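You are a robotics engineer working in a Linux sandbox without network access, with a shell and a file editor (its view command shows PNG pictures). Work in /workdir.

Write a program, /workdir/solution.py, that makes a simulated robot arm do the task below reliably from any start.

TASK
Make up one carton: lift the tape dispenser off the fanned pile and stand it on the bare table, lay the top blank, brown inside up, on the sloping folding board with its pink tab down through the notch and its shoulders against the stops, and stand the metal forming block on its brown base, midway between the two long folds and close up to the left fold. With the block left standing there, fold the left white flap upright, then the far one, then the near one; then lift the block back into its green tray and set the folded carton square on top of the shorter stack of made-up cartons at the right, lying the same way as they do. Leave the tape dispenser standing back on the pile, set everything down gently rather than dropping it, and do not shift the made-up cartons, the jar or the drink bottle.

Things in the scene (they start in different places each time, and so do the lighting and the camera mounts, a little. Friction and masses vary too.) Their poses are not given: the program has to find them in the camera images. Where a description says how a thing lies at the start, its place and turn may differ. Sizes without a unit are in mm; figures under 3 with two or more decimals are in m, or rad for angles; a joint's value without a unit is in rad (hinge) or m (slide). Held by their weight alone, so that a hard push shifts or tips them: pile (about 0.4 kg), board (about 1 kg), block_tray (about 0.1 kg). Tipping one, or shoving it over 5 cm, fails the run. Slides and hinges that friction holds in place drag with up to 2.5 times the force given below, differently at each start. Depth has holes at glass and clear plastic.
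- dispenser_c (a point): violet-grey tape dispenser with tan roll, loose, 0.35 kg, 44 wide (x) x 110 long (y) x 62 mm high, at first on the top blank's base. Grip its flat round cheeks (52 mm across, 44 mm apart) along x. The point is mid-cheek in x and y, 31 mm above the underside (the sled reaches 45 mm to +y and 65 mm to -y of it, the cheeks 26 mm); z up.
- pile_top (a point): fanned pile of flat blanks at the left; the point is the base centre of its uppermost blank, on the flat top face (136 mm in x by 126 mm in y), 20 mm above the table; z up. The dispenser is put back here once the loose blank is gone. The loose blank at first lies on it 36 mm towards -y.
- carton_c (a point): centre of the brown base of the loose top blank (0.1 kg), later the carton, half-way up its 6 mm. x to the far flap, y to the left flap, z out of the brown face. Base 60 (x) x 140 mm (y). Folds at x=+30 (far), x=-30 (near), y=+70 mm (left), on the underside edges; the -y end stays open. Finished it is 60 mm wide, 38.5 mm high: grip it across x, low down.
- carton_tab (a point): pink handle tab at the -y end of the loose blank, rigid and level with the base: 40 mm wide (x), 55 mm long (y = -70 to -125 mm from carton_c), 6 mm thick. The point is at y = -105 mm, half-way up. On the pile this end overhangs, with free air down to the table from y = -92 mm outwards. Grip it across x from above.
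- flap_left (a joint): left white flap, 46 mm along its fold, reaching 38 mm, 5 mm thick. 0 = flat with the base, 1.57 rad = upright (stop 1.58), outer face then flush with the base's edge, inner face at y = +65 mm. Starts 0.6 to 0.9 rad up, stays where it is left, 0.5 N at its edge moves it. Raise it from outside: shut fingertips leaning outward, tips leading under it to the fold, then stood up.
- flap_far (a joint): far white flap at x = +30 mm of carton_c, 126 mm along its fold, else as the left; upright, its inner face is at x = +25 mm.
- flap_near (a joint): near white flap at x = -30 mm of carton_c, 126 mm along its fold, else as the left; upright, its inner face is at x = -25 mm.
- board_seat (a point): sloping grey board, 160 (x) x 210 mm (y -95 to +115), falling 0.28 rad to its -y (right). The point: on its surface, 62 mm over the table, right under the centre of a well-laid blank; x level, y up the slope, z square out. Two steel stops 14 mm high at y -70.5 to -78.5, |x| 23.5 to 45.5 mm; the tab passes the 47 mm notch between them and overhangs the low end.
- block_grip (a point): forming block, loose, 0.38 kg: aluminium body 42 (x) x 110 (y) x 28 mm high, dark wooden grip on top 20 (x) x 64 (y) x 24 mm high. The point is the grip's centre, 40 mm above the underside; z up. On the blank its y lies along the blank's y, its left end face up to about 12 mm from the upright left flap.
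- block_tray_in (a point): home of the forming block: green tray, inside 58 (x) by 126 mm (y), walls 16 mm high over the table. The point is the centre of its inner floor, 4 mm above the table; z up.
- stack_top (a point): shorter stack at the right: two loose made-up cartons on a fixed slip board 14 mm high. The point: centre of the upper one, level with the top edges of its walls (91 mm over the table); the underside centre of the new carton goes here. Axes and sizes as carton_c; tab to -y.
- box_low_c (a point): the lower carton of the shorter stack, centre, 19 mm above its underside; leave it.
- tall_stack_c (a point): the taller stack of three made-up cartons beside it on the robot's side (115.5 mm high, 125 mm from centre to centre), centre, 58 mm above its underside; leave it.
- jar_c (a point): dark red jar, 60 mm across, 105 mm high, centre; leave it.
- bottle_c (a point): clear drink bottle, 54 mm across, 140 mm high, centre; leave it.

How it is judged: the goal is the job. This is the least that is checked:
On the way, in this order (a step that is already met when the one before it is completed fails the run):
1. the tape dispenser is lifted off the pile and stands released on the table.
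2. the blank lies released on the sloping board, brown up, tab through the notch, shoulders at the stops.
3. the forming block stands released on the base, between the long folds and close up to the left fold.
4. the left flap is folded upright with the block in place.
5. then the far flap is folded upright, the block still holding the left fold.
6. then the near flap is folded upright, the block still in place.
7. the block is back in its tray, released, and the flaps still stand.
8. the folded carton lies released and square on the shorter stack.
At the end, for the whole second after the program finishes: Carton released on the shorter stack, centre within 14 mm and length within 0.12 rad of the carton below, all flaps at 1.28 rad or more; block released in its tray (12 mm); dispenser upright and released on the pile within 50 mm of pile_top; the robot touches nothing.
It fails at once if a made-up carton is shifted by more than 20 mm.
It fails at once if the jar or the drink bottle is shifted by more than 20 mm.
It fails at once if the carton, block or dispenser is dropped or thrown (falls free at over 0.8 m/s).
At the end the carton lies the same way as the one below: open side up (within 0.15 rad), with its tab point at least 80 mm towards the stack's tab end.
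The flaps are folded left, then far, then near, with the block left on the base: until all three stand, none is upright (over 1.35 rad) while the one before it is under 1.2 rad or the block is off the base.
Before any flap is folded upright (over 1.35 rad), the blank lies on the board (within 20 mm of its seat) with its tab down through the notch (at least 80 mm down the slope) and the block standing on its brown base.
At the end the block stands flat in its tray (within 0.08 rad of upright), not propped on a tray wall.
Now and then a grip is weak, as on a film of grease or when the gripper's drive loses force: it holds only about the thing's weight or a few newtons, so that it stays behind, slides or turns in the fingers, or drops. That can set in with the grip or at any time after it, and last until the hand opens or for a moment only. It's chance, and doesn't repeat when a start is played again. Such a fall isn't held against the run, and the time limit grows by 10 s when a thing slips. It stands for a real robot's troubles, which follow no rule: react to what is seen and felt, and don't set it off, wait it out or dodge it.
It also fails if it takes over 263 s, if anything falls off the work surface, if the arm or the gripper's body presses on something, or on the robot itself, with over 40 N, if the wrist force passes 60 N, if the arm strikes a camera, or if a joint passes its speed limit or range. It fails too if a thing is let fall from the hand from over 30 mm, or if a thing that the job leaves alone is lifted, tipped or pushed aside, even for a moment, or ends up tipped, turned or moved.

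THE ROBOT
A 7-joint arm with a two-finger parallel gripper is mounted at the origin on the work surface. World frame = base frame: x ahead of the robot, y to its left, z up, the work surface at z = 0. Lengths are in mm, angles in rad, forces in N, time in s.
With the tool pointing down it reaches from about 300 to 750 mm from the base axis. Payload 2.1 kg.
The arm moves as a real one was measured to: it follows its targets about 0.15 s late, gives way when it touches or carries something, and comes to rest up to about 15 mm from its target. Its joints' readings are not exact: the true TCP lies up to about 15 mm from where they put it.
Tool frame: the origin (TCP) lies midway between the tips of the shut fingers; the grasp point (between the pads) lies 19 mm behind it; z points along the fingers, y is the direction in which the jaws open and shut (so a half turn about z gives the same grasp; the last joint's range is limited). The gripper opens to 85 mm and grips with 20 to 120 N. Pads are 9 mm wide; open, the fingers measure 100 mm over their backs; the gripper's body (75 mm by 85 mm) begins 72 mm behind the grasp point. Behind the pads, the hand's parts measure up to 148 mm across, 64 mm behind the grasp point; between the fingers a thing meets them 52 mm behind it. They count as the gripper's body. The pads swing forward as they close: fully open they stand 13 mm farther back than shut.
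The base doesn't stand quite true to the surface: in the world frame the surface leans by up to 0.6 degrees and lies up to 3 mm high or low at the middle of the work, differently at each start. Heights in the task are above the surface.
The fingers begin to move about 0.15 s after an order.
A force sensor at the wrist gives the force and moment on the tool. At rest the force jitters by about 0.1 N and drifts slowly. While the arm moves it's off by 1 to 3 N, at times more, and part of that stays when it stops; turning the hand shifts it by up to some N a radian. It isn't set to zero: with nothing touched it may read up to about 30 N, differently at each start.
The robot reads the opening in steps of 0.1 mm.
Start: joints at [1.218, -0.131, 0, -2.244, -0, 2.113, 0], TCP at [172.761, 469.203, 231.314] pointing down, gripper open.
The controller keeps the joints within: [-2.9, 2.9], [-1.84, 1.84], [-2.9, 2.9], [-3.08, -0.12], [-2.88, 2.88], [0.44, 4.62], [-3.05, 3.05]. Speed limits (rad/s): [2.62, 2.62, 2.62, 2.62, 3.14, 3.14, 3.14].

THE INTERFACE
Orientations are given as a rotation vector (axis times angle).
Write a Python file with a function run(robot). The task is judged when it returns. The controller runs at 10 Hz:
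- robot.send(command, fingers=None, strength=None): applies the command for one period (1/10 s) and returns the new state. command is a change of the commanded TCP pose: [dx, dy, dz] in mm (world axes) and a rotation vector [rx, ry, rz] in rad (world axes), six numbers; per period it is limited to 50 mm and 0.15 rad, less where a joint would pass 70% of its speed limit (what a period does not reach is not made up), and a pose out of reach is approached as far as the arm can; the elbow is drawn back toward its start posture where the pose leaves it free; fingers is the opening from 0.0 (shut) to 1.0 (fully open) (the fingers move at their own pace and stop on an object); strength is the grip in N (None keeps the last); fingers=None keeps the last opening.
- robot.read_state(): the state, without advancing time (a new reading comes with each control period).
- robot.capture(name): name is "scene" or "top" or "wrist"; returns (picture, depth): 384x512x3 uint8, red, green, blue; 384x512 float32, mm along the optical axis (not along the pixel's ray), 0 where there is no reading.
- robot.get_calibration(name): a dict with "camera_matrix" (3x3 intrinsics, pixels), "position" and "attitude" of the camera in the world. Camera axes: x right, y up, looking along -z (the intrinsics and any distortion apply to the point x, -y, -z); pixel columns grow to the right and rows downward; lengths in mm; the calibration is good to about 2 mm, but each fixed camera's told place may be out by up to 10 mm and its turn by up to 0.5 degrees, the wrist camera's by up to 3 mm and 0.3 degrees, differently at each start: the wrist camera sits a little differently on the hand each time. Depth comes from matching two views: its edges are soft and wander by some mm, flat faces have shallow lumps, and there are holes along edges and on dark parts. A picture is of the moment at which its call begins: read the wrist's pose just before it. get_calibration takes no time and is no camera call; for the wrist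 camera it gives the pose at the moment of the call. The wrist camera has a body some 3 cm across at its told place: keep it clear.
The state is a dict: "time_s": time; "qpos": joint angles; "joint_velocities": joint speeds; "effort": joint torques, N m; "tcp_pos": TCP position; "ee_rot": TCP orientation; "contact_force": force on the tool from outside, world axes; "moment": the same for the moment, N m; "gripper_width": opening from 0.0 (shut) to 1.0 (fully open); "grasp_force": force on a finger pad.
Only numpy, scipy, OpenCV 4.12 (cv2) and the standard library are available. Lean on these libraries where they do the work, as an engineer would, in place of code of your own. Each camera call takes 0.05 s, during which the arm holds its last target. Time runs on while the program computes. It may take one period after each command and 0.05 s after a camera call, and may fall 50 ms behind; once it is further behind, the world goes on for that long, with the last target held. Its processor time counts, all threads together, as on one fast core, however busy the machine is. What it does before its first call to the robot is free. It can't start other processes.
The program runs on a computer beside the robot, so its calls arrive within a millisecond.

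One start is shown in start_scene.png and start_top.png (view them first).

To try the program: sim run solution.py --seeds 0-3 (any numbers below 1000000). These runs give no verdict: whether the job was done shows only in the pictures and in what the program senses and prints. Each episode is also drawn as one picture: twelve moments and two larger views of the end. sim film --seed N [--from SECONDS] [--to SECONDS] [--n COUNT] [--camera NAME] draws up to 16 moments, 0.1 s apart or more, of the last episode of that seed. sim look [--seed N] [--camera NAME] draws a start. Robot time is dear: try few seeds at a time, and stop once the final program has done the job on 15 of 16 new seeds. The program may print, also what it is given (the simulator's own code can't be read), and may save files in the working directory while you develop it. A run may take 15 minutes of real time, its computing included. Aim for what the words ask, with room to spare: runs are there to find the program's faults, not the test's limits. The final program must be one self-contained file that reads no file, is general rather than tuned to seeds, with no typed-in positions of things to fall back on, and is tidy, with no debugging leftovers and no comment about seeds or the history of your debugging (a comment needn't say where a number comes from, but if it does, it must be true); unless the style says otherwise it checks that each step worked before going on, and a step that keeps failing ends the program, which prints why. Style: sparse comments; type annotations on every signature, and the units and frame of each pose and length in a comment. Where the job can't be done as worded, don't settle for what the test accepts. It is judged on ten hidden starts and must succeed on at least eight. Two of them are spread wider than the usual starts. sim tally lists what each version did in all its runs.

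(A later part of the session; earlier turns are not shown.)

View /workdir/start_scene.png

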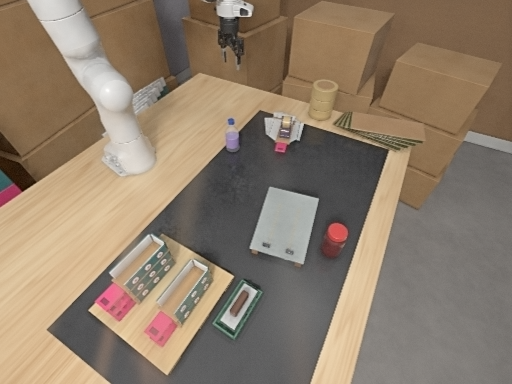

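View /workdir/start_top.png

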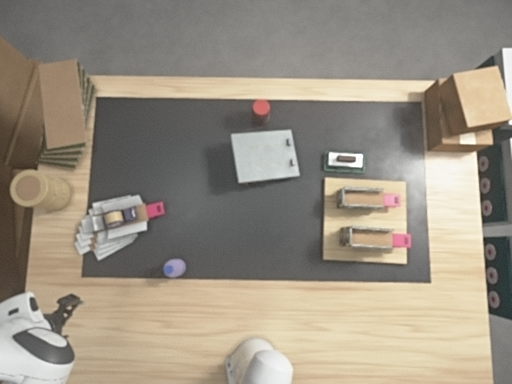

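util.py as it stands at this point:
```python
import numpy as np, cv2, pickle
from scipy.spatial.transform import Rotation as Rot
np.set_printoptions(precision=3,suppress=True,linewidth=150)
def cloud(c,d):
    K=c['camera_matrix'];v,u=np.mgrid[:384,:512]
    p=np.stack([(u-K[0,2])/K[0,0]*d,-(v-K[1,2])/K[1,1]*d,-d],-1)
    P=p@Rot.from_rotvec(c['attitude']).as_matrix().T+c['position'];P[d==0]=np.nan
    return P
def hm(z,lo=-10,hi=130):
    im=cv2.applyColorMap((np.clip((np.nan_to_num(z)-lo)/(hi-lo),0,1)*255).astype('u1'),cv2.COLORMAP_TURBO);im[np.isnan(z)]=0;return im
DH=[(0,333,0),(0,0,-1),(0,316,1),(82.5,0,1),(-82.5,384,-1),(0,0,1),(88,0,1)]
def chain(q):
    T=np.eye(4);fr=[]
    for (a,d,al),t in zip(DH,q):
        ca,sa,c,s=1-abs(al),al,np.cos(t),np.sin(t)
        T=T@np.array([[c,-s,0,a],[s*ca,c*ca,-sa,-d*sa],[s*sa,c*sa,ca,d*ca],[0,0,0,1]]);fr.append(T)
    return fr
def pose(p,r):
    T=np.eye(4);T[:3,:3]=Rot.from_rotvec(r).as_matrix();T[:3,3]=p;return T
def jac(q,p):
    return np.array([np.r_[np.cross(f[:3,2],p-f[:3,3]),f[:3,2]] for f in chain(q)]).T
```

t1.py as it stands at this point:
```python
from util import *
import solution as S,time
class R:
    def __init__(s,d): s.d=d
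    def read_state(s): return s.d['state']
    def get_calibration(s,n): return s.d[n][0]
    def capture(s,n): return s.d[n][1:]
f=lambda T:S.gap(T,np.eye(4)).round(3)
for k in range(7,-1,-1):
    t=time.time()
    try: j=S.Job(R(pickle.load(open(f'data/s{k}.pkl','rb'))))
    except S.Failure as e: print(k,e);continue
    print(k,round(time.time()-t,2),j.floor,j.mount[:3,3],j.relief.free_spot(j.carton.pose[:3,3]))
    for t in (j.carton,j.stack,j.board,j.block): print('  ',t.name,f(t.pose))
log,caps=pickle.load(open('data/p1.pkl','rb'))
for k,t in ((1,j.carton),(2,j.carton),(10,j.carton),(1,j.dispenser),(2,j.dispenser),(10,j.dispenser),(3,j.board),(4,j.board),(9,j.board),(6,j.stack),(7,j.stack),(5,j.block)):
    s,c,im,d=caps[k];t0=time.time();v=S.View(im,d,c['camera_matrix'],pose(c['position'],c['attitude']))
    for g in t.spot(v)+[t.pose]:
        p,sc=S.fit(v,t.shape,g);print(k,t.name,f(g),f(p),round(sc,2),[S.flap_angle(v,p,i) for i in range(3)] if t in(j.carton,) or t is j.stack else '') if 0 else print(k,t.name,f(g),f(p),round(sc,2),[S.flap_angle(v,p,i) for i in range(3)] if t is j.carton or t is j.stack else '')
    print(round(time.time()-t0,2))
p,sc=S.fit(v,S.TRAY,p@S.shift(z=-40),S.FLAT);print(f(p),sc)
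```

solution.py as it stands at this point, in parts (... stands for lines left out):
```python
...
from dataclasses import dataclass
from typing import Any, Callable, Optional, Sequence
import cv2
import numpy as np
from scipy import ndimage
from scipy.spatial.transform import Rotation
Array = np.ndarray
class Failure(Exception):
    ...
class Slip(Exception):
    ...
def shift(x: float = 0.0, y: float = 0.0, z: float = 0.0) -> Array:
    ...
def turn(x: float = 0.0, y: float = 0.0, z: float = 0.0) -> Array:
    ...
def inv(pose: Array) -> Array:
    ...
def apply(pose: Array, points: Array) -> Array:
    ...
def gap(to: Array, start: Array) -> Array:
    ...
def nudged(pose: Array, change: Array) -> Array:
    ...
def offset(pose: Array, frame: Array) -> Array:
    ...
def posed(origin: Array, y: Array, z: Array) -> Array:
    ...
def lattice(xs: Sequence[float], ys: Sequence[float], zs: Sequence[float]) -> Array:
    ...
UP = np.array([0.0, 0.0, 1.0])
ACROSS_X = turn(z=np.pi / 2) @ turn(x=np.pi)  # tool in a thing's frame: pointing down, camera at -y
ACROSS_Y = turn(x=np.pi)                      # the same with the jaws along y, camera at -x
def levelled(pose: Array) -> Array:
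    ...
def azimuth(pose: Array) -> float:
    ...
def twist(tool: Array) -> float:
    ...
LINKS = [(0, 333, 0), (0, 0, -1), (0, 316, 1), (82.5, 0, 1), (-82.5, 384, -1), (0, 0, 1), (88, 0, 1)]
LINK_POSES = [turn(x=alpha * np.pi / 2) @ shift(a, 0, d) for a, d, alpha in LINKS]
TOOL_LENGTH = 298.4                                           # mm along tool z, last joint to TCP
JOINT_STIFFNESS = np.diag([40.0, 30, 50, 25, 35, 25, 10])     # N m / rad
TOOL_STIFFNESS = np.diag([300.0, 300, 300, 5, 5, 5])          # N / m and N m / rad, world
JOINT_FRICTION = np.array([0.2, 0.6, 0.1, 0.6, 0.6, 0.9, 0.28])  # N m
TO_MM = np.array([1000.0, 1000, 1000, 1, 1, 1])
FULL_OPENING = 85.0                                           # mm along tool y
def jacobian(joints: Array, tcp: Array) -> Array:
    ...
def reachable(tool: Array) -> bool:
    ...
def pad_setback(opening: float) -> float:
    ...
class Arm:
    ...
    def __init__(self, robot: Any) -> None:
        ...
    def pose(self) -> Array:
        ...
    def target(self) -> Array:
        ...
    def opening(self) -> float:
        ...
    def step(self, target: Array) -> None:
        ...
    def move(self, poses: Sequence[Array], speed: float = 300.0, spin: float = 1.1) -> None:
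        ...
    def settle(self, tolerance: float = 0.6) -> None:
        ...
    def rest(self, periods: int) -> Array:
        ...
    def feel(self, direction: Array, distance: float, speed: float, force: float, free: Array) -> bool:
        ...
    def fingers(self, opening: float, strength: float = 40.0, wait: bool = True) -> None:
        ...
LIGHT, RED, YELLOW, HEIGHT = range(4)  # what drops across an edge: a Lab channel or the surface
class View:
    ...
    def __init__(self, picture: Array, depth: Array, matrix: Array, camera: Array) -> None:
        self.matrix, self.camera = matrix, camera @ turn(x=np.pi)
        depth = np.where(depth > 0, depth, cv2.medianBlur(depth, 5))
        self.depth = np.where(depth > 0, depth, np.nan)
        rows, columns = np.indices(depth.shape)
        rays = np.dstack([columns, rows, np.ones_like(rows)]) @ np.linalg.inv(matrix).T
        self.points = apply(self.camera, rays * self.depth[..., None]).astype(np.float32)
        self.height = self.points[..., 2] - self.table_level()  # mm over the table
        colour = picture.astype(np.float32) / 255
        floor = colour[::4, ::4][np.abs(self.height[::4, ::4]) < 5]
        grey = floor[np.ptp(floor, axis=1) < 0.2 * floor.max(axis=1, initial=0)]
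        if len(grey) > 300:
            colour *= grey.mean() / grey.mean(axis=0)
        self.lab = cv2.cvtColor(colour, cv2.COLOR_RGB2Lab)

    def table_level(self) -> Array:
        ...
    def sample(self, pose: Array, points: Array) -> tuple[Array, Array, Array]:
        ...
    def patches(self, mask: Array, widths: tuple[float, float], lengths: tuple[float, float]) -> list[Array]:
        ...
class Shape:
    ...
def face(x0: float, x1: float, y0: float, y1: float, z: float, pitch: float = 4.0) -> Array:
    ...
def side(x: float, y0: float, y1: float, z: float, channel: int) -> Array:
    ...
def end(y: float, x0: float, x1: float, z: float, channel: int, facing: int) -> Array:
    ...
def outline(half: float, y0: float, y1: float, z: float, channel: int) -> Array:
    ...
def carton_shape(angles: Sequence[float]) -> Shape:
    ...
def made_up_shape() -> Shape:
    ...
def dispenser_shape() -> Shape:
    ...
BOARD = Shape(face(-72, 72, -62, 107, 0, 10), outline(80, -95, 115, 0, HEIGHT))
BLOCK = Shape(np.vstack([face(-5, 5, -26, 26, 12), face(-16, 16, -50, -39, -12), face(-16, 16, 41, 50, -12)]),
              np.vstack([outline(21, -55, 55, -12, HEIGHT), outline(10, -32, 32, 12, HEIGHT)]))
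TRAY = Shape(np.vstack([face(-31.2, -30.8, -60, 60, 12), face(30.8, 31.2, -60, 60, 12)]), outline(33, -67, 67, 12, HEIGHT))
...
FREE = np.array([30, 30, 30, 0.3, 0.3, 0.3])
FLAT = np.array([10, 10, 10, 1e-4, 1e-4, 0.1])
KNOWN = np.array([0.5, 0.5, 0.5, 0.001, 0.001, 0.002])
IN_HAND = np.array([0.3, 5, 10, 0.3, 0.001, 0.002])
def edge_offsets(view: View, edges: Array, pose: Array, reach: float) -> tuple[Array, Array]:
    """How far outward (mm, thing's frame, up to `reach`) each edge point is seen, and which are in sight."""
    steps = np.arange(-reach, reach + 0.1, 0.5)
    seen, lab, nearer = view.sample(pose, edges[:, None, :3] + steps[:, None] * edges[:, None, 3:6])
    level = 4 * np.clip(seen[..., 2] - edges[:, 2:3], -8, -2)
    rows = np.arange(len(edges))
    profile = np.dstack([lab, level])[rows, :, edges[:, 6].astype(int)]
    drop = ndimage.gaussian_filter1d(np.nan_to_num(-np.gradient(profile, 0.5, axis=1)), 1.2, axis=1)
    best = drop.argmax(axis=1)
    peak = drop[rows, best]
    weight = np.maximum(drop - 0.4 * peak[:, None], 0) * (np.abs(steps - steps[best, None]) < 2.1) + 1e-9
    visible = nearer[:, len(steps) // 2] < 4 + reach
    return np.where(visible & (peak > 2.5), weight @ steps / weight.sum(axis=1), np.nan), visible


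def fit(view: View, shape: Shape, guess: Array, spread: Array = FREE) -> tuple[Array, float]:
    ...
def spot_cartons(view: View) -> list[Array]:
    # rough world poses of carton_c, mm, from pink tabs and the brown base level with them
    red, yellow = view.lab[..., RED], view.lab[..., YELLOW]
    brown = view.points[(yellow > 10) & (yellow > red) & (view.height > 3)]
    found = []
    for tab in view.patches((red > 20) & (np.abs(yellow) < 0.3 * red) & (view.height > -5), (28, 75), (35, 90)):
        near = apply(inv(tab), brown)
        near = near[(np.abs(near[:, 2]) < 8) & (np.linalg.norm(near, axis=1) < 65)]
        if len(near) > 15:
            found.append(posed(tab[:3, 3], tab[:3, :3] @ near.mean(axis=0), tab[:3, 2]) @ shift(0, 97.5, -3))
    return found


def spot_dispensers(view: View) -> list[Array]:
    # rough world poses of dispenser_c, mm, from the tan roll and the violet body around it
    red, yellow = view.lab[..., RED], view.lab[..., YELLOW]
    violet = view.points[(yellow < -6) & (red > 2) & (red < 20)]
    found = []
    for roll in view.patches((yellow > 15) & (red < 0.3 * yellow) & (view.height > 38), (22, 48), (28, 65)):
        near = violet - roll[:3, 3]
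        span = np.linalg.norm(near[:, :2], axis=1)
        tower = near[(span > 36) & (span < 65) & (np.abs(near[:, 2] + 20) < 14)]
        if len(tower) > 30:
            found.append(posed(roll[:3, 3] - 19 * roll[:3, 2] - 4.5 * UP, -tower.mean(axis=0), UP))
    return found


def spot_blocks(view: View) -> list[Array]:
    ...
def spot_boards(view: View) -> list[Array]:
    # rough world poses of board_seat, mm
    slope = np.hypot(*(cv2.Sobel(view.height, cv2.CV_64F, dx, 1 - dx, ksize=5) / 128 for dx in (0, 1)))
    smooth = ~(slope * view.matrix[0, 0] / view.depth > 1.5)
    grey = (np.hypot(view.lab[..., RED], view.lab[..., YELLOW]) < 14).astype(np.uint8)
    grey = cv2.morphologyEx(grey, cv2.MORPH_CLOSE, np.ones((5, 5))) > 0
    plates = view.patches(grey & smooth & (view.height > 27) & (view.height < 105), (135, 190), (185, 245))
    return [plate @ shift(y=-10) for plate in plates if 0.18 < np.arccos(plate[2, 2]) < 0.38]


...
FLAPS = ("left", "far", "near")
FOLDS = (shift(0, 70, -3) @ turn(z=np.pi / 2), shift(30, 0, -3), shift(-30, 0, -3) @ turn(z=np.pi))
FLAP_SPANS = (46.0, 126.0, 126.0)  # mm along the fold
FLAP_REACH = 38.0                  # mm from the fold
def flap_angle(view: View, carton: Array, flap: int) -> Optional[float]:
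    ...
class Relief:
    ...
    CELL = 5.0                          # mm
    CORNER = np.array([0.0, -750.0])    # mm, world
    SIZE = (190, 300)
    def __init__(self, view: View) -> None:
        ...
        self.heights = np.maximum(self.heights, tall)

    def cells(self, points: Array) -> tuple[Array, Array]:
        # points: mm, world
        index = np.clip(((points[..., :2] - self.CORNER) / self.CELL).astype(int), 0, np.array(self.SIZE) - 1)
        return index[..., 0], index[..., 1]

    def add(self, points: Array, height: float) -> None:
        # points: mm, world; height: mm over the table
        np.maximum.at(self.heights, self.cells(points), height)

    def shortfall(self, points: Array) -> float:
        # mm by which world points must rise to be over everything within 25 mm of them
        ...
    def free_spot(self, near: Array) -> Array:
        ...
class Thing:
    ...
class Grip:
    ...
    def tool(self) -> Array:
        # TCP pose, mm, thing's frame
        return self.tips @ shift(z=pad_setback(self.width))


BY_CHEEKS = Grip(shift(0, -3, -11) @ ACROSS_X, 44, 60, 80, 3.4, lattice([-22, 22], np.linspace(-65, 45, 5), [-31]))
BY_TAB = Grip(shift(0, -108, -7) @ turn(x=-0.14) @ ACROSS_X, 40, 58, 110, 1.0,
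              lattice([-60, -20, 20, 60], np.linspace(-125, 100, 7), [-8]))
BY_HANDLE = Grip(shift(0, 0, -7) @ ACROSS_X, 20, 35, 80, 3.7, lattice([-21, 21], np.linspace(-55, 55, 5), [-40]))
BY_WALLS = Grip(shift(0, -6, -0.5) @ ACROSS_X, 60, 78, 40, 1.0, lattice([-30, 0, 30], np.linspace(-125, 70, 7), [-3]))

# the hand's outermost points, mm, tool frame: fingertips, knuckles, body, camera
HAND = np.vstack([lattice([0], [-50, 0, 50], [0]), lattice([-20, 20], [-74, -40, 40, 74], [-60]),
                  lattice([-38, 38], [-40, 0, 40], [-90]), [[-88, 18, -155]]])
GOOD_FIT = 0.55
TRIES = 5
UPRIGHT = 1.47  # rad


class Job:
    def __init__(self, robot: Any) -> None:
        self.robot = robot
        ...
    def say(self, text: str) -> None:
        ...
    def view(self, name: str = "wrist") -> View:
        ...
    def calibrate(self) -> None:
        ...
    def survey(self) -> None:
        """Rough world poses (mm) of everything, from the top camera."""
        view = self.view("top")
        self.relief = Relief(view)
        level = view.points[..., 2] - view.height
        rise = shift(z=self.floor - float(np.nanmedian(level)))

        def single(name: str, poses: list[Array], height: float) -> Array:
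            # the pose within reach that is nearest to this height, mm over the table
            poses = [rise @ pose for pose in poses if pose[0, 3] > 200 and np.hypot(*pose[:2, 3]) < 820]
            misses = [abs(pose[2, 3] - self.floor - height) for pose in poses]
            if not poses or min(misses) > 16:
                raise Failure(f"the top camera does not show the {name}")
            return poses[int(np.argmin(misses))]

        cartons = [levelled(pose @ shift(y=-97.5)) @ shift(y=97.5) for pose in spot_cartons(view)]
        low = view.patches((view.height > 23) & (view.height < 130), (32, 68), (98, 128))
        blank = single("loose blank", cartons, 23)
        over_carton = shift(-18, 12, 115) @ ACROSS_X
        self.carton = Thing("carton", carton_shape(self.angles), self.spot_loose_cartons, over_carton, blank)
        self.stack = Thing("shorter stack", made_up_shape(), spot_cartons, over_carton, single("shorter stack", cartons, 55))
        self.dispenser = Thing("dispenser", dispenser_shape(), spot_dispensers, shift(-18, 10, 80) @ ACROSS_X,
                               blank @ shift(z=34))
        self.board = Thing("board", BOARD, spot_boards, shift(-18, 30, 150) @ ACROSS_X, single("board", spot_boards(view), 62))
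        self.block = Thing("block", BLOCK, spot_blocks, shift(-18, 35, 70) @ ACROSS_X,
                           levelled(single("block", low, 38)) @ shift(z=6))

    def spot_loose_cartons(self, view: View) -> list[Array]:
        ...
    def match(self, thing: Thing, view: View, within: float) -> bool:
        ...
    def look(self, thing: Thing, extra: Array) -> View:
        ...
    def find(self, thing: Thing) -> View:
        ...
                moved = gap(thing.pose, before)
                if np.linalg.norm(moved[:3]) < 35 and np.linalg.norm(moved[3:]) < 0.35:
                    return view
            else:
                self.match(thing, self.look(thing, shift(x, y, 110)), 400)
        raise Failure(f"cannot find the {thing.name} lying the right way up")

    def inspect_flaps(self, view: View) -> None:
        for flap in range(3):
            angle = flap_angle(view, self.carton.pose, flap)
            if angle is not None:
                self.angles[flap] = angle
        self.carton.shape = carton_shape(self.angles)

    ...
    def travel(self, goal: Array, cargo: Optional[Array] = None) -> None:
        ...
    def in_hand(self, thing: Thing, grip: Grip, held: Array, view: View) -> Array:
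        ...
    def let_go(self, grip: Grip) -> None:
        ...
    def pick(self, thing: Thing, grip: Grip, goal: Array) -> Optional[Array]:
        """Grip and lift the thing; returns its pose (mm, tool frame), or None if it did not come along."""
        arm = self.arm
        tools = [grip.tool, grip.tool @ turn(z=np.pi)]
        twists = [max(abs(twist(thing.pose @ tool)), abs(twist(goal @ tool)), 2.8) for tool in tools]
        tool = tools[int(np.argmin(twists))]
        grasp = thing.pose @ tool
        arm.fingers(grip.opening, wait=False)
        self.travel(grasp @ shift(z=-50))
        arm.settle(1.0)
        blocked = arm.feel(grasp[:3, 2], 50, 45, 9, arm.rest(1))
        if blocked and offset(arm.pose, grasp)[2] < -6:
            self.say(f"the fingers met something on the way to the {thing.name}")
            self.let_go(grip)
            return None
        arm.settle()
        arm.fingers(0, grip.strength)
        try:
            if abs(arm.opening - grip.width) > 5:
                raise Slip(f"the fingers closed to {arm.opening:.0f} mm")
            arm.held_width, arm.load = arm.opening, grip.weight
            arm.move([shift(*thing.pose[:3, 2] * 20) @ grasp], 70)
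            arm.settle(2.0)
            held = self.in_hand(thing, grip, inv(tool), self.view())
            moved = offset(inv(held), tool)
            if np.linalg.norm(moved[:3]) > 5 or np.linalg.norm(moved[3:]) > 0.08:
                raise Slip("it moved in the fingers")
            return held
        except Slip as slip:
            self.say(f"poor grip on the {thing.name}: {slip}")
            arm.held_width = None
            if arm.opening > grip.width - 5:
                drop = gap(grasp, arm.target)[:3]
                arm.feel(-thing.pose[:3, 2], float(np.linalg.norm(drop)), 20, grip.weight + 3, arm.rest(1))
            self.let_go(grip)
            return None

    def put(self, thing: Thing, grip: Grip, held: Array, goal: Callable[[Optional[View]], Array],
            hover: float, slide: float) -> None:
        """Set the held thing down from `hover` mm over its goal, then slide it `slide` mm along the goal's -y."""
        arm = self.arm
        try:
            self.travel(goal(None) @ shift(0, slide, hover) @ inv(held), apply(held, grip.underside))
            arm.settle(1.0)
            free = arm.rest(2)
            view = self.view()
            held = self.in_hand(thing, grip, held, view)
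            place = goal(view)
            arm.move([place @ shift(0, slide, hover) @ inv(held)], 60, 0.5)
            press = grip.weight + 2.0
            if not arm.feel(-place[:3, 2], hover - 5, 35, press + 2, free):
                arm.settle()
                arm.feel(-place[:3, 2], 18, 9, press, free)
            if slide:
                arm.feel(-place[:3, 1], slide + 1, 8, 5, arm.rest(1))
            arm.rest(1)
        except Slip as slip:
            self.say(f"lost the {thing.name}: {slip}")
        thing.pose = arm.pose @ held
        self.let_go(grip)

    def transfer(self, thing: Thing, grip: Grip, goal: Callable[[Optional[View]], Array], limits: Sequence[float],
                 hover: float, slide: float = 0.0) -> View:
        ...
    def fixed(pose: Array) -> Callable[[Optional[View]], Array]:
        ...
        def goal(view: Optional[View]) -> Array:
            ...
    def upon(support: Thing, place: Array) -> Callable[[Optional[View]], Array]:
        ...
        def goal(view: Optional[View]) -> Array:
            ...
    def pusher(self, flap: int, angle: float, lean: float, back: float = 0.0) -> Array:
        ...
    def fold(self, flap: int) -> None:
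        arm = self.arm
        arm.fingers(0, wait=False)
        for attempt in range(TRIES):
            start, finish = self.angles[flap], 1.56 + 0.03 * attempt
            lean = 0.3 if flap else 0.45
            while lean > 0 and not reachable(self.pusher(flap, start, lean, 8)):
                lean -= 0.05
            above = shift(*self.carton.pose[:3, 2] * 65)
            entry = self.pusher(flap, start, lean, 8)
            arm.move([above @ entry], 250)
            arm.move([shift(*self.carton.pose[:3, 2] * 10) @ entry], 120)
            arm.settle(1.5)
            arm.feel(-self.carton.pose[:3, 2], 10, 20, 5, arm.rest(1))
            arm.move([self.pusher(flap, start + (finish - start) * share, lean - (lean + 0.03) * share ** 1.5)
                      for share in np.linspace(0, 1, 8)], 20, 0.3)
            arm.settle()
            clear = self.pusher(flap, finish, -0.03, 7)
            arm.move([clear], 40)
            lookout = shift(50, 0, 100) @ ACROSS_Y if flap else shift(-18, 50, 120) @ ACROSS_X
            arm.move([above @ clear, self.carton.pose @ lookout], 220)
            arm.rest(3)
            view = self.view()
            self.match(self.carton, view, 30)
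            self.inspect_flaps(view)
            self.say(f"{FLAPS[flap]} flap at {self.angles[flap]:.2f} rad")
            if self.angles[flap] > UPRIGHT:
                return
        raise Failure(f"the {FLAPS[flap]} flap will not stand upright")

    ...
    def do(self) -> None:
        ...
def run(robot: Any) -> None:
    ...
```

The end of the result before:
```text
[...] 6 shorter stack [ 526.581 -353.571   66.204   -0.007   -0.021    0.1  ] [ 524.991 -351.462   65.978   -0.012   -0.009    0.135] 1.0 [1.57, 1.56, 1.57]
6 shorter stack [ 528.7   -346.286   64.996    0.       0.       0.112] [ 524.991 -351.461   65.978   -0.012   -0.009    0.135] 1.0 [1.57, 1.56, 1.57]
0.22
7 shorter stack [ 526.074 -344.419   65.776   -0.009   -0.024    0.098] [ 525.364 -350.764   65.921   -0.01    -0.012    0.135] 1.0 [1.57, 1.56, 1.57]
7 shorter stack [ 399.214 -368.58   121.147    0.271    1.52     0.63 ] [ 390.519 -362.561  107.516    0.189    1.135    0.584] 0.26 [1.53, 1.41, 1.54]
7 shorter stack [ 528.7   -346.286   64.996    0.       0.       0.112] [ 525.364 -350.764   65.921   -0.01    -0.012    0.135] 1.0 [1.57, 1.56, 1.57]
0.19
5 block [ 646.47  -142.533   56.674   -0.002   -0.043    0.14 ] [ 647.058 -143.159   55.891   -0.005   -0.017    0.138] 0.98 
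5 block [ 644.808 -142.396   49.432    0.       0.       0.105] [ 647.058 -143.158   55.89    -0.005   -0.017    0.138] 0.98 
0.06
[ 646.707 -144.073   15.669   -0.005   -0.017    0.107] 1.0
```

```bash
cd /workdir; cat > t2.py <<'E'
from util import *
import solution as S
ims=[]
for k in range(8):
    c,im,d=pickle.load(open(f'data/s{k}.pkl','rb'))['top'];v=S.View(im,d,c['camera_matrix'],pose(c['position'],c['attitude']))
    red, yellow = v.lab[..., 1], v.lab[..., 2]
    o=im.copy();o[(yellow > 10) & (yellow > red) & (v.height > 3)]=(0,255,0);m=(red > 20) & (np.abs(yellow) < 0.3 * red);o[m]=(0,0,255)
    print(k,[S.gap(p,np.eye(4)).round(2) for p in v.patches(m& (v.height > -5),(28,75),(35,90))])
    ims.append(cv2.resize(np.hstack([im[150:280,60:250],o[150:280,60:250]])[...,::-1],None,fx=2.5,fy=2.5,interpolation=0))
cv2.imwrite('m.png',np.vstack([np.hstack(ims[i:i+2]) for i in (0,2,4,6)]))
E
python3 t2.py
```

View /workdir/m.png

```text
0 [array([555.09, 186.67,  30.31,   0.13,   0.12,  -0.22]), array([ 539.89, -443.15,   59.69,   -0.  ,    0.09,    0.19]), array([ 412.75, -449.91,   97.01,    0.09,    0.28,   -0.02])]
1 [array([ 489.45, -460.61,   45.65,    0.13,    0.24,    0.17]), array([449.78, 187.54,  18.33,   0.06,   0.14,   0.25])]
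2 [array([517.26, 232.42,  33.42,   0.11,   0.05,  -0.26]), array([ 510.8 , -479.14,   59.07,    0.11,    0.12,   -0.13]), array([ 380.4 , -461.05,   98.04,    0.04,   -0.02,    0.01])]
3 [array([ 507.64, -484.85,   58.5 ,    0.04,   -0.09,    0.02]), array([483.77, 177.4 ,  24.37,  -0.02,   0.24,  -1.51]), array([ 387.04, -475.33,   95.82,    0.06,    0.16,   -0.02])]
4 [array([ 525.31, -450.3 ,   52.31,    0.07,    0.22,   -0.03]), array([462.9 , 223.49,  24.8 ,   0.03,   0.02,  -0.26]), array([ 393.07, -450.1 ,   92.62,    0.07,    0.43,   -0.06])]
5 [array([ 523.58, -429.96,   49.  ,    0.02,    0.19,   -0.01]), array([426.49, 338.32,  24.93,   0.05,   0.04,  -0.22]), array([ 400.24, -447.73,   86.71,    0.19,    0.22,    0.09])]
6 [array([565.3 , 153.62,  26.85,   0.03,   0.12,  -0.  ]), array([ 522.4 , -472.22,   61.35,    0.02,    0.12,    0.1 ])]
7 [array([559.89, 258.84,  26.86,   0.02,   0.12,  -0.08]), array([ 521.68, -451.42,   55.58,   -0.03,   -0.1 ,    0.02]), array([ 398.96, -458.24,   90.23,    0.12,    0.2 ,   -0.01])]
```

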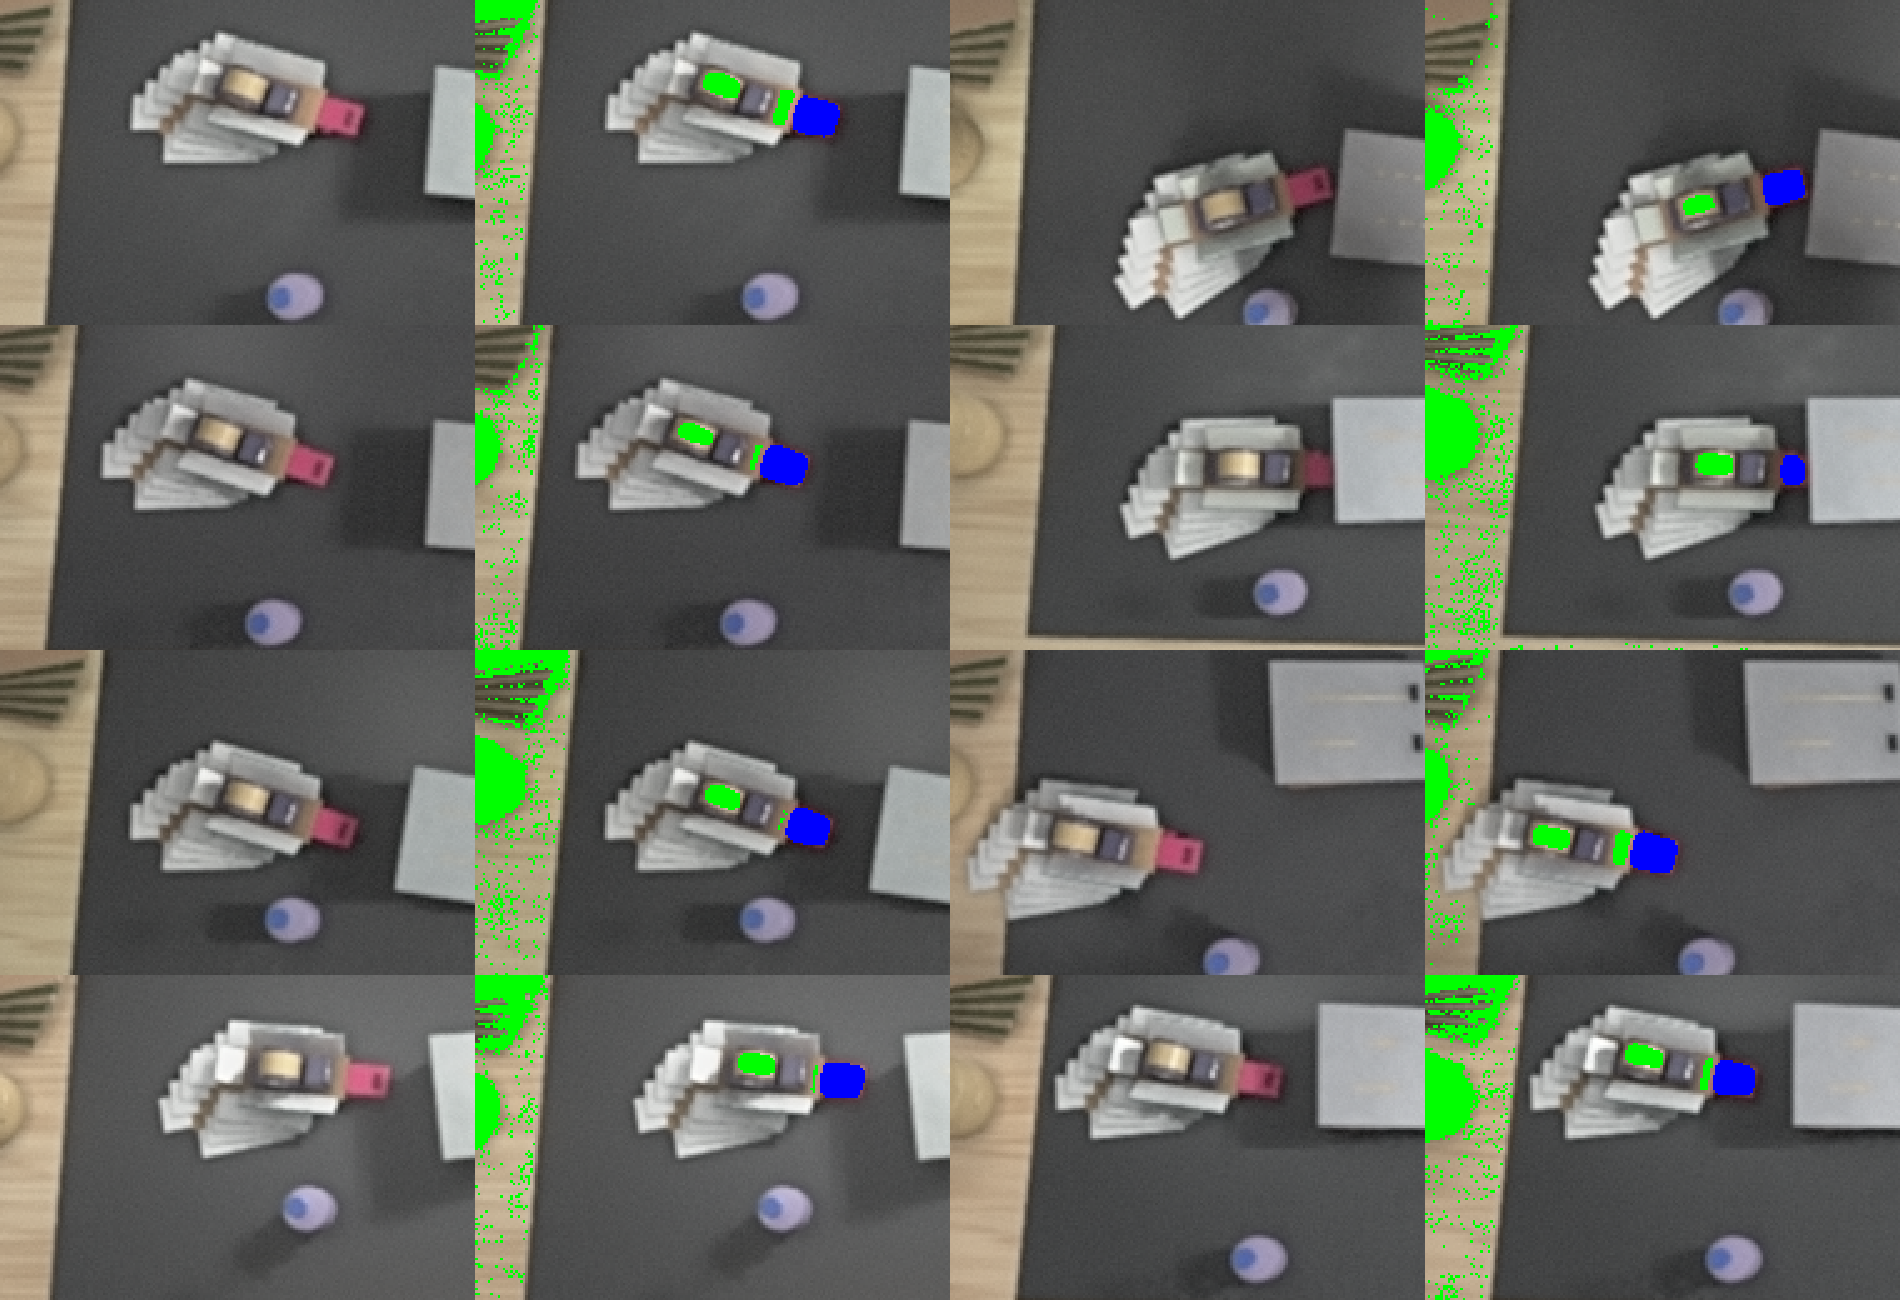

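```bash
cd /workdir; cat > ed.py <<'E'
def ed(*pairs,f='solution.py'):
    s=open(f).read()
    for a,b in zip(pairs[::2],pairs[1::2]):
        assert s.count(a)==1,(s.count(a),a)
        s=s.replace(a,b)
    open(f,'w').write(s)
def between(a,b,new,f='solution.py'):
    s=open(f).read();assert s.count(a)==1,a;i=s.index(a);j=s.index(b,i);open(f,'w').write(s[:i]+new+s[j:])
E
python3 - <<'E'
from ed import *
ed('''cv2.COLOR_RGB2Lab)
''','''cv2.COLOR_RGB2Lab)
        self.lab[..., 1:] *= 80 / (np.maximum(self.lab[..., :1], 24) + 16)  # the same hue in light and shade
''',
'''        cartons = [levelled(pose @ shift(y=-97.5)) @ shift(y=97.5) for pose in spot_cartons(view)]
        low = view.patches((view.height > 23) & (view.height < 130), (32, 68), (98, 128))
        blank = single("loose blank", cartons, 23)
''','''        # outlines above a height (mm over the table), by width and length (mm)
        blank = levelled(single("loose blank", view.patches(view.height > 33, (85, 150), (115, 190)), 47))
        stack = levelled(single("shorter stack", view.patches(view.height > 42, (48, 100), (165, 225)), 61)) @ shift(y=27)
        block = levelled(single("block", view.patches(view.height > 23, (32, 68), (95, 130)), 38))
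        blank[2, 3], stack[2, 3], block[2, 3] = self.floor + np.array([23, 55, 44])
''','single("shorter stack", cartons, 55)','stack',
''',
                           levelled(single("block", low, 38)) @ shift(z=6))''',', block)',
'min(misses) > 16','min(misses) > 22',
'(red > 20) & (np','(red > 25) & (np',
'''        arm.settle(1.0)
        blocked = arm.feel(grasp[:3, 2], 50, 45, 9, arm.rest(1))
''','''        arm.settle(1.5)
        free = arm.rest(1)
        grasp = self.upon(thing, tool)(self.view())
        arm.step(grasp @ shift(z=-50))
        blocked = arm.feel(grasp[:3, 2], 50, 45, 9, free)
''')
E
cat > devtail.py <<'E'

import pickle, traceback, sys
np.set_printoptions(precision=3,suppress=True,linewidth=170)
LOG=[];CAPS=[];EV=[]
class Rec:
    def __init__(s,r): s.r=r; s.job=None
    def read_state(s): return s.r.read_state()
    def get_calibration(s,n): return s.r.get_calibration(n)
    def capture(s,n):
        st,c=s.r.read_state(),s.r.get_calibration(n);o=s.r.capture(n);CAPS.append((st,c,o[0],o[1]));return o
    def send(s,c,f=None,g=None):
        f,g=tamper(s,f,g)
        st=s.r.send(c,f,g);a=s.job.arm;LOG.append((st,a.target,a.trim.copy(),sys._getframe(2).f_code.co_name));return st
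def tamper(rec,f,g): return f,g
def now(): return LOG[-1][0]['time_s'] if LOG else 0
def ev(*a): EV.append(f'{now():6.1f} '+' '.join(map(str,a)))
def wrap(cls,name,after):
    f=getattr(cls,name)
    def g(s,*a,**k):
        r=f(s,*a,**k);after(s,r,*a);return r
    setattr(cls,name,g)
wrap(Job,'match',lambda s,r,t,*a:ev('  match',len(CAPS)-1,t.name,r,np.round(SC[-3:],2),gap(t.pose,np.eye(4))))
wrap(Job,'in_hand',lambda s,r,t,g,*a:ev('  inhand',len(CAPS)-1,t.name,round(SC[-1],2),offset(r,inv(g.tool)),round(s.arm.opening,1),round(s.arm.state['grasp_force'],1)))
wrap(Job,'inspect_flaps',lambda s,r,*a:ev('  flaps',np.array(s.angles),offset(s.carton.pose,s.board.pose)))
wrap(Job,'say',lambda s,r,t:ev(t))
wrap(Job,'transfer',lambda s,r,t,g,goal,*a:ev('  miss',offset(t.pose,goal(None))))
_feel=Arm.feel
def feel(s,d,dist,*a):
    p=s.target;r=_feel(s,d,dist,*a);ev('  feel',r,round(dist,1),round(gap(s.pose,p)[:3]@d,1),(s.state['contact_force']-a[2]).round(1));return r
Arm.feel=feel
SC=[];_fit=fit
def fit(*a):
    r=_fit(*a);SC.append(r[1]);return r
def run(robot):
    cv2.setNumThreads(1)
    rec=Rec(robot)
    try:
        rec.job=Job(rec);rec.job.do()
    except Failure as e: print('Stopped:',e)
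    except Exception: print(traceback.format_exc())
    finally:
        open(f'data/r{SEED}.txt','w').write('\n'.join(EV)+'\n');pickle.dump((LOG,CAPS,rec.job and rec.job.mount),open(f'data/r{SEED}.pkl','wb'))
E
cat > dev.sh <<'E'
#!/bin/bash
# dev.sh seed...   (EXTRA=file appended)
one(){ cat solution.py devtail.py $EXTRA > dev_$1.py; echo "SEED=$1" >> dev_$1.py; sim run dev_$1.py --seeds $1 > data/o$1.txt 2>&1; rm dev_$1.py; }
for s in "$@"; do one $s; cat data/o$s.txt; done
E
chmod +x dev.sh; python3 t1.py | head -40; time ./dev.sh 0; cat data/r0.txt
```

```text
7 0.29 9.788201199587746 [ 0.116 -0.439 -0.213] [392.5 387.5]
   carton [584.352 355.114  32.788   0.      0.     -0.133]
   shorter stack [ 521.6   -358.814   64.788    0.       0.       0.024]
   board [567.96   57.447  72.337   0.279  -0.007   0.056]
   block [ 597.774 -142.211   53.788    0.       0.       0.03 ]
6 0.17 17.358827948242322 [0.155 1.128 1.342] [377.5 377.5]
   carton [586.874 249.73   40.359   0.      0.     -0.092]
   shorter stack [ 519.793 -376.58    72.359    0.       0.       0.088]
   board [544.794 -52.809  79.885   0.262   0.025   0.143]
   block [ 692.612 -155.597   61.359    0.       0.      -0.107]
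5 the top camera does not show the loose blank
4 0.18 9.04334455250904 [ 1.076  0.337 -2.145] [647.5 262.5]
   carton [505.367 312.57   32.043   0.      0.     -0.252]
   shorter stack [ 520.395 -356.523   64.043    0.       0.       0.013]
   board [439.585  11.277  72.557   0.275  -0.007  -0.171]
   block [ 652.995 -165.05    53.043    0.       0.       0.007]
3 0.17 4.013564835638827 [0.56 0.49 0.27] [647.5 262.5]
   carton [497.392 267.202  27.014   0.      0.      0.007]
   shorter stack [ 515.296 -390.056   59.014    0.       0.      -0.041]
   board [497.651  37.152  66.327   0.273  -0.002   0.073]
   block [ 568.62  -142.122   48.014    0.       0.      -0.084]
2 0.17 8.429613947091127 [-1.731  0.678 -1.344] [667.5 202.5]
   carton [557.138 323.174  31.43    0.      0.     -0.252]
   shorter stack [ 520.591 -386.095   63.43     0.       0.      -0.116]
   board [478.275 -44.401  70.126   0.287  -0.005  -0.045]
   block [ 683.648 -234.358   52.43     0.       0.       0.15 ]
1 0.18 9.453204943645341 [-0.99  -1.628 -0.598] [582.5 327.5]
   carton [435.604 285.294  32.453   0.      0.      0.299]
   shorter stack [ 485.484 -364.948   64.453    0.       0.      -0.014]
   board [418.333  27.97   72.81    0.285  -0.002  -0.13 ]
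   block [ 693.916 -116.853   53.453    0.       0.      -0.027]
0 0.21 13.636763297859833 [-1.188  1.263 -0.305] [407.5 377.5]
   carton [598.642 297.147  36.637   0.      0.     -0.252]
   shorter stack [ 528.597 -346.992   68.637    0.       0.       0.114]
   board [511.314 -48.061  75.066   0.286  -0.004  -0.095]
   block [ 644.808 -142.396   57.637    0.       0.       0.105]
1 carton [579.947 279.226  37.764   0.014  -0.031  -0.269] [578.249 282.27   36.971   0.004  -0.027  -0.209] 0.73 [0.85, 0.61, 0.85]
1 carton [598.642 297.147  36.637   0.      0.     -0.252] [582.423 299.992  40.724   0.042  -0.034  -0.212] 0.48 [1.24, 0.52, 0.77]
0.1
2 carton [578.87  279.895  37.427   0.013  -0.029  -0.276] [577.171 283.712  37.154   0.01   -0.023  -0.215] 0.77 [0.85, 0.62, 0.84]
seed 0: ran (1.49 s, 0.09 s of it while the program computed)
  peaks (forces smoothed over 0.04 s; joint_speed as a share of its limit): {'wrist_N': 0.06, 'joint_speed': 0.0}
  printed:
    Stopped: the top camera does not show the loose blank
1 run


real	0m3.820s
user	0m0.049s
sys	0m0.004s
```

```bash
cd /workdir; python3 - <<'E'
from ed import *
ed('''        self.lab[..., 1:] *= 80 / (np.maximum(self.lab[..., :1], 24) + 16)  # the same hue in light and shade
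''','''        shade = (np.maximum(self.lab[..., LIGHT], 24) + 16) / 80
        self.red, self.yellow = self.lab[..., RED] / shade, self.lab[..., YELLOW] / shade
''','np.hypot(view.lab[..., RED], view.lab[..., YELLOW])','np.hypot(view.red, view.yellow)','peak > 2.5','peak > 1.8',
'''    def add(self, points''','''    def locate(self, name: str, boxes: Sequence[Sequence[float]]) -> Array:
        """World pose (mm, at z = 0) of the best match to boxes x0, x1, y0, y1, height (mm, thing's frame)."""
        span = np.arange(-32, 33) * self.CELL
        grid = np.stack(np.meshgrid(span, span, [0.0], indexing="ij"), -1)[:, :, 0]
        matches = []
        for yaw in np.arange(-0.8, 0.81, 0.05):
            x, y, _ = np.moveaxis(apply(turn(z=-yaw), grid), -1, 0)
            model = np.full(x.shape, -1, np.float32)
            for x0, x1, y0, y1, height in boxes:
                model[(x >= x0) & (x <= x1) & (y >= y0) & (y <= y1)] = height
            mask = (model >= 0).astype(np.float32)
            cost, _, (column, row), _ = cv2.minMaxLoc(cv2.matchTemplate(self.heights, model, cv2.TM_SQDIFF, mask=mask))
            matches.append((np.sqrt(cost / mask.sum()), row, column, yaw))
        error, row, column, yaw = min(matches)
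        if error > 30:
            raise Failure(f"the top camera does not show the {name}")
        return shift(*(np.array([row, column]) + 32.5) * self.CELL + self.CORNER) @ turn(z=yaw)

    def add(self, points''')
s=open('solution.py').read().replace('view.lab[..., RED], view.lab[..., YELLOW]','view.red, view.yellow');open('solution.py','w').write(s)
between('        view = self.view("top")','        over_carton =','''        self.relief = Relief(self.view("top"))
        blank, stack, board, block = (self.relief.locate(name, boxes) @ shift(z=self.floor + height)
                                      for name, height, boxes in PLANS)
''')
ed('single("board", spot_boards(view), 62)','board @ turn(x=SLOPE)','''GOOD_FIT = 0.55
''','''SLOPE = 0.28  # rad, of the board about its x
# seen from above: name, the origin's height, boxes x0, x1, y0, y1, height (mm, thing's frame and over the table)
PLANS = [("loose blank", 23, [(-55, 55, -110, -85, 0), (-55, 55, -63, 63, 38), (-23, 23, 63, 95, 34),
                              (-20, 20, -110, -40, 26), (-20, 20, -40, -5, 55), (-22, 22, -5, 45, 80)]),
         ("shorter stack", 55, [(-50, 50, -130, 90, 14), (-30, 30, -70, 70, 70), (-20, 20, -125, 55, 58)]),
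         ("board", 62, [(-92, 92, -103, 122, 0)] + [(-80, 80, y, 110, 63 + y * np.tan(SLOPE)) for y in range(-91, 110, 8)]),
         ("block", 44, [(-48, 48, -82, 82, 0), (-33, 33, -67, 67, 12), (-21, 21, -55, 55, 32), (-10, 10, -32, 32, 56)])]
GOOD_FIT = 0.55
''')
E
sed 's/        if error > 30:/        print(round(error),end=" ")\n&/' solution.py > sdbg.py; sed 's/import solution/import sdbg/' t1.py > t1d.py; python3 t1d.py | head -44; time ./dev.sh 0; cat data/r0.txt
```

```text
13 19 15 6 7 0.71 9.788201199587746 [ 0.116 -0.439 -0.213] [392.5 387.5]
   carton [567.5   352.5    32.788   0.      0.     -0.15 ]
   shorter stack [ 522.5   -357.5     64.788    0.       0.       0.   ]
   board [567.5    62.5    71.788   0.28    0.      0.   ]
   block [ 597.5   -142.5     53.788    0.       0.       0.05 ]
12 16 15 7 6 0.66 17.358827948242322 [0.155 1.128 1.342] [377.5 377.5]
   carton [567.5   242.5    40.359   0.      0.     -0.1  ]
   shorter stack [ 517.5   -372.5     72.359    0.       0.       0.   ]
   board [547.5   -47.5    79.359   0.279   0.021   0.149]
   block [ 692.5   -152.5     61.359    0.       0.      -0.15 ]
12 16 16 7 5 0.74 8.974299977887938 [ 2.663  1.028 -0.933] [587.5 352.5]
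   carton [437.5   432.5    31.974   0.      0.     -0.15 ]
   shorter stack [ 512.5   -327.5     63.974    0.       0.       0.05 ]
   board [592.5    97.5    70.974   0.28    0.007   0.05 ]
   block [ 627.5   -117.5     52.974    0.       0.       0.15 ]
10 16 15 8 4 0.73 9.04334455250904 [ 1.076  0.337 -2.145] [647.5 262.5]
   carton [487.5   312.5    32.043   0.      0.     -0.3  ]
   shorter stack [ 517.5   -357.5     64.043    0.       0.       0.   ]
   board [442.5    17.5    71.043   0.279  -0.021  -0.149]
   block [ 657.5   -162.5     53.043    0.       0.       0.05 ]
12 18 14 7 3 0.7 4.013564835638827 [0.56 0.49 0.27] [647.5 262.5]
   carton [477.5   262.5    27.014   0.      0.      0.05 ]
   shorter stack [ 512.5   -387.5     59.014    0.       0.      -0.05 ]
   board [492.5    42.5    66.014   0.28    0.      0.   ]
   block [ 567.5   -142.5     48.014    0.       0.      -0.1  ]
11 16 13 8 2 0.71 8.429613947091127 [-1.731  0.678 -1.344] [667.5 202.5]
   carton [542.5  327.5   31.43   0.     0.    -0.3 ]
   shorter stack [ 517.5  -382.5    63.43    0.      0.     -0.1 ]
   board [477.5   -42.5    70.43    0.28   -0.007  -0.05 ]
   block [ 682.5  -232.5    52.43    0.      0.      0.15]
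11 17 15 8 1 0.7 9.453204943645341 [-0.99  -1.628 -0.598] [587.5 242.5]
   carton [422.5   272.5    32.453   0.      0.      0.3  ]
   shorter stack [ 482.5   -357.5     64.453    0.       0.       0.   ]
   board [422.5    32.5    71.453   0.28   -0.014  -0.099]
   block [ 697.5   -117.5     53.453    0.       0.       0.05 ]
10 16 14 7 0 0.71 13.636763297859833 [-1.188  1.263 -0.305] [407.5 377.5]
   carton [577.5   287.5    36.637   0.      0.     -0.3  ]
   shorter stack [ 527.5   -342.5     68.637    0.       0.       0.05 ]
   board [512.5   -42.5    75.637   0.28   -0.014  -0.099]
   block [ 647.5   -142.5     57.637    0.       0.       0.05 ]
1 carton [579.947 279.226  37.764   0.014  -0.031  -0.269] [578.525 282.879  37.261   0.008  -0.023  -0.228] 0.69 [0.86, 0.61, 0.8300000000000001]
1 carton [577.5   287.5    36.637   0.      0.     -0.3  ] [578.526 282.878  37.265   0.008  -0.023  -0.228] 0.69 [0.86, 0.61, 0.8300000000000001]
0.15
2 carton [578.87  279.895  37.427   0.013  -0.029  -0.276] [577.402 284.15   37.233   0.012  -0.019  -0.228] 0.89 [0.85, 0.62, 0.8200000000000001]
seed 0: ran (70.36 s, 0.46 s of it while the program computed)
  peaks (forces smoothed over 0.04 s; joint_speed as a share of its limit): {'wrist_N': 6.37, 'joint_speed': 0.29}
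  printed:
      20.7 s  dispenser set down 3.1 mm from its place
      30.5 s  poor grip on the carton: the fingers closed to 32 mm
      39.3 s  poor grip on the carton: the fingers closed to 32 mm
      48.2 s  poor grip on the carton: the fingers closed to 32 mm
      57.1 s  poor grip on the carton: the fingers closed to 32 mm
      66.0 s  poor grip on the carton: the fingers closed to 32 mm
    Stopped: the carton is not in its place after 5 tries
seed 0 drawn, picture: /workdir/pics/film_12_0.png
1 run
   3.1   match 2 carton True [0.78 0.78] [579.081 282.049  37.272   0.009  -0.017  -0.228]
   4.0   match 3 dispenser True [0.78 0.93 0.93] [584.471 305.592  72.208   0.021  -0.027  -0.274]
   7.7   feel False 50 43.2 [-0.1  0.5 -0. ]
  10.6   inhand 5 dispenser 0.93 [-0.256  1.601  1.418  0.007 -0.    -0.   ] 41.9 83.0
  14.4   inhand 6 dispenser 0.86 [-0.406  1.698  1.37   0.005  0.    -0.001] 41.9 83.0
  15.3   feel False 15 7.9 [-0.3 -0.1  0. ]
  17.8   feel True 18 5.3 [-2.6 -2.6  7.8]
  20.7   match 7 dispenser True [0.86 0.86 0.86] [407.888 387.245  45.459   0.022  -0.014  -0.251]
  20.7 dispenser set down 3.1 mm from its place
  20.7   miss [ 3.042  0.71  -0.26   0.012  0.004 -0.023]
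  23.1   match 8 board True [0.86 0.66 0.66] [512.218 -51.94   72.61    0.278  -0.033  -0.035]
  25.1   match 9 carton True [0.66 0.97 0.97] [579.599 281.619  37.26    0.008  -0.022  -0.23 ]
  25.1   flaps [0.86 0.63 0.83] [  53.324  312.802 -127.918   -0.273   -0.021   -0.191]
  28.5   feel False 50 43.2 [-0.4 -0.5  0.5]
  30.5 poor grip on the carton: the fingers closed to 32 mm
  33.5   match 11 carton True [0.3 1.  1. ] [580.622 281.92   37.413   0.008  -0.02   -0.177]
  37.3   feel False 50 43.3 [-0.  -0.5 -0.3]
  39.3 poor grip on the carton: the fingers closed to 32 mm
  42.3   match 13 carton True [0.3 1.  1. ] [582.187 282.025  37.381   0.006  -0.021  -0.133]
  46.2   feel False 50 43.2 [ 0.  -0.1  0.4]
  48.2 poor grip on the carton: the fingers closed to 32 mm
  51.2   match 15 carton True [0.3 1.  1. ] [583.467 281.912  37.404   0.005  -0.024  -0.08 ]
  55.1   feel False 50 43.2 [ 0.2 -0.4  0.3]
  57.1 poor grip on the carton: the fingers closed to 32 mm
  60.1   match 17 carton True [0.3 1.  1. ] [584.522 281.854  37.394   0.006  -0.02   -0.025]
  64.0   feel False 50 43.2 [-0.5  0.3  0.3]
  66.0 poor grip on the carton: the fingers closed to 32 mm
  69.0   match 19 carton True [0.3 1.  1. ] [585.459 281.824  37.456   0.005  -0.024   0.027]

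real	1m34.683s
user	0m0.037s
sys	0m0.010s
```

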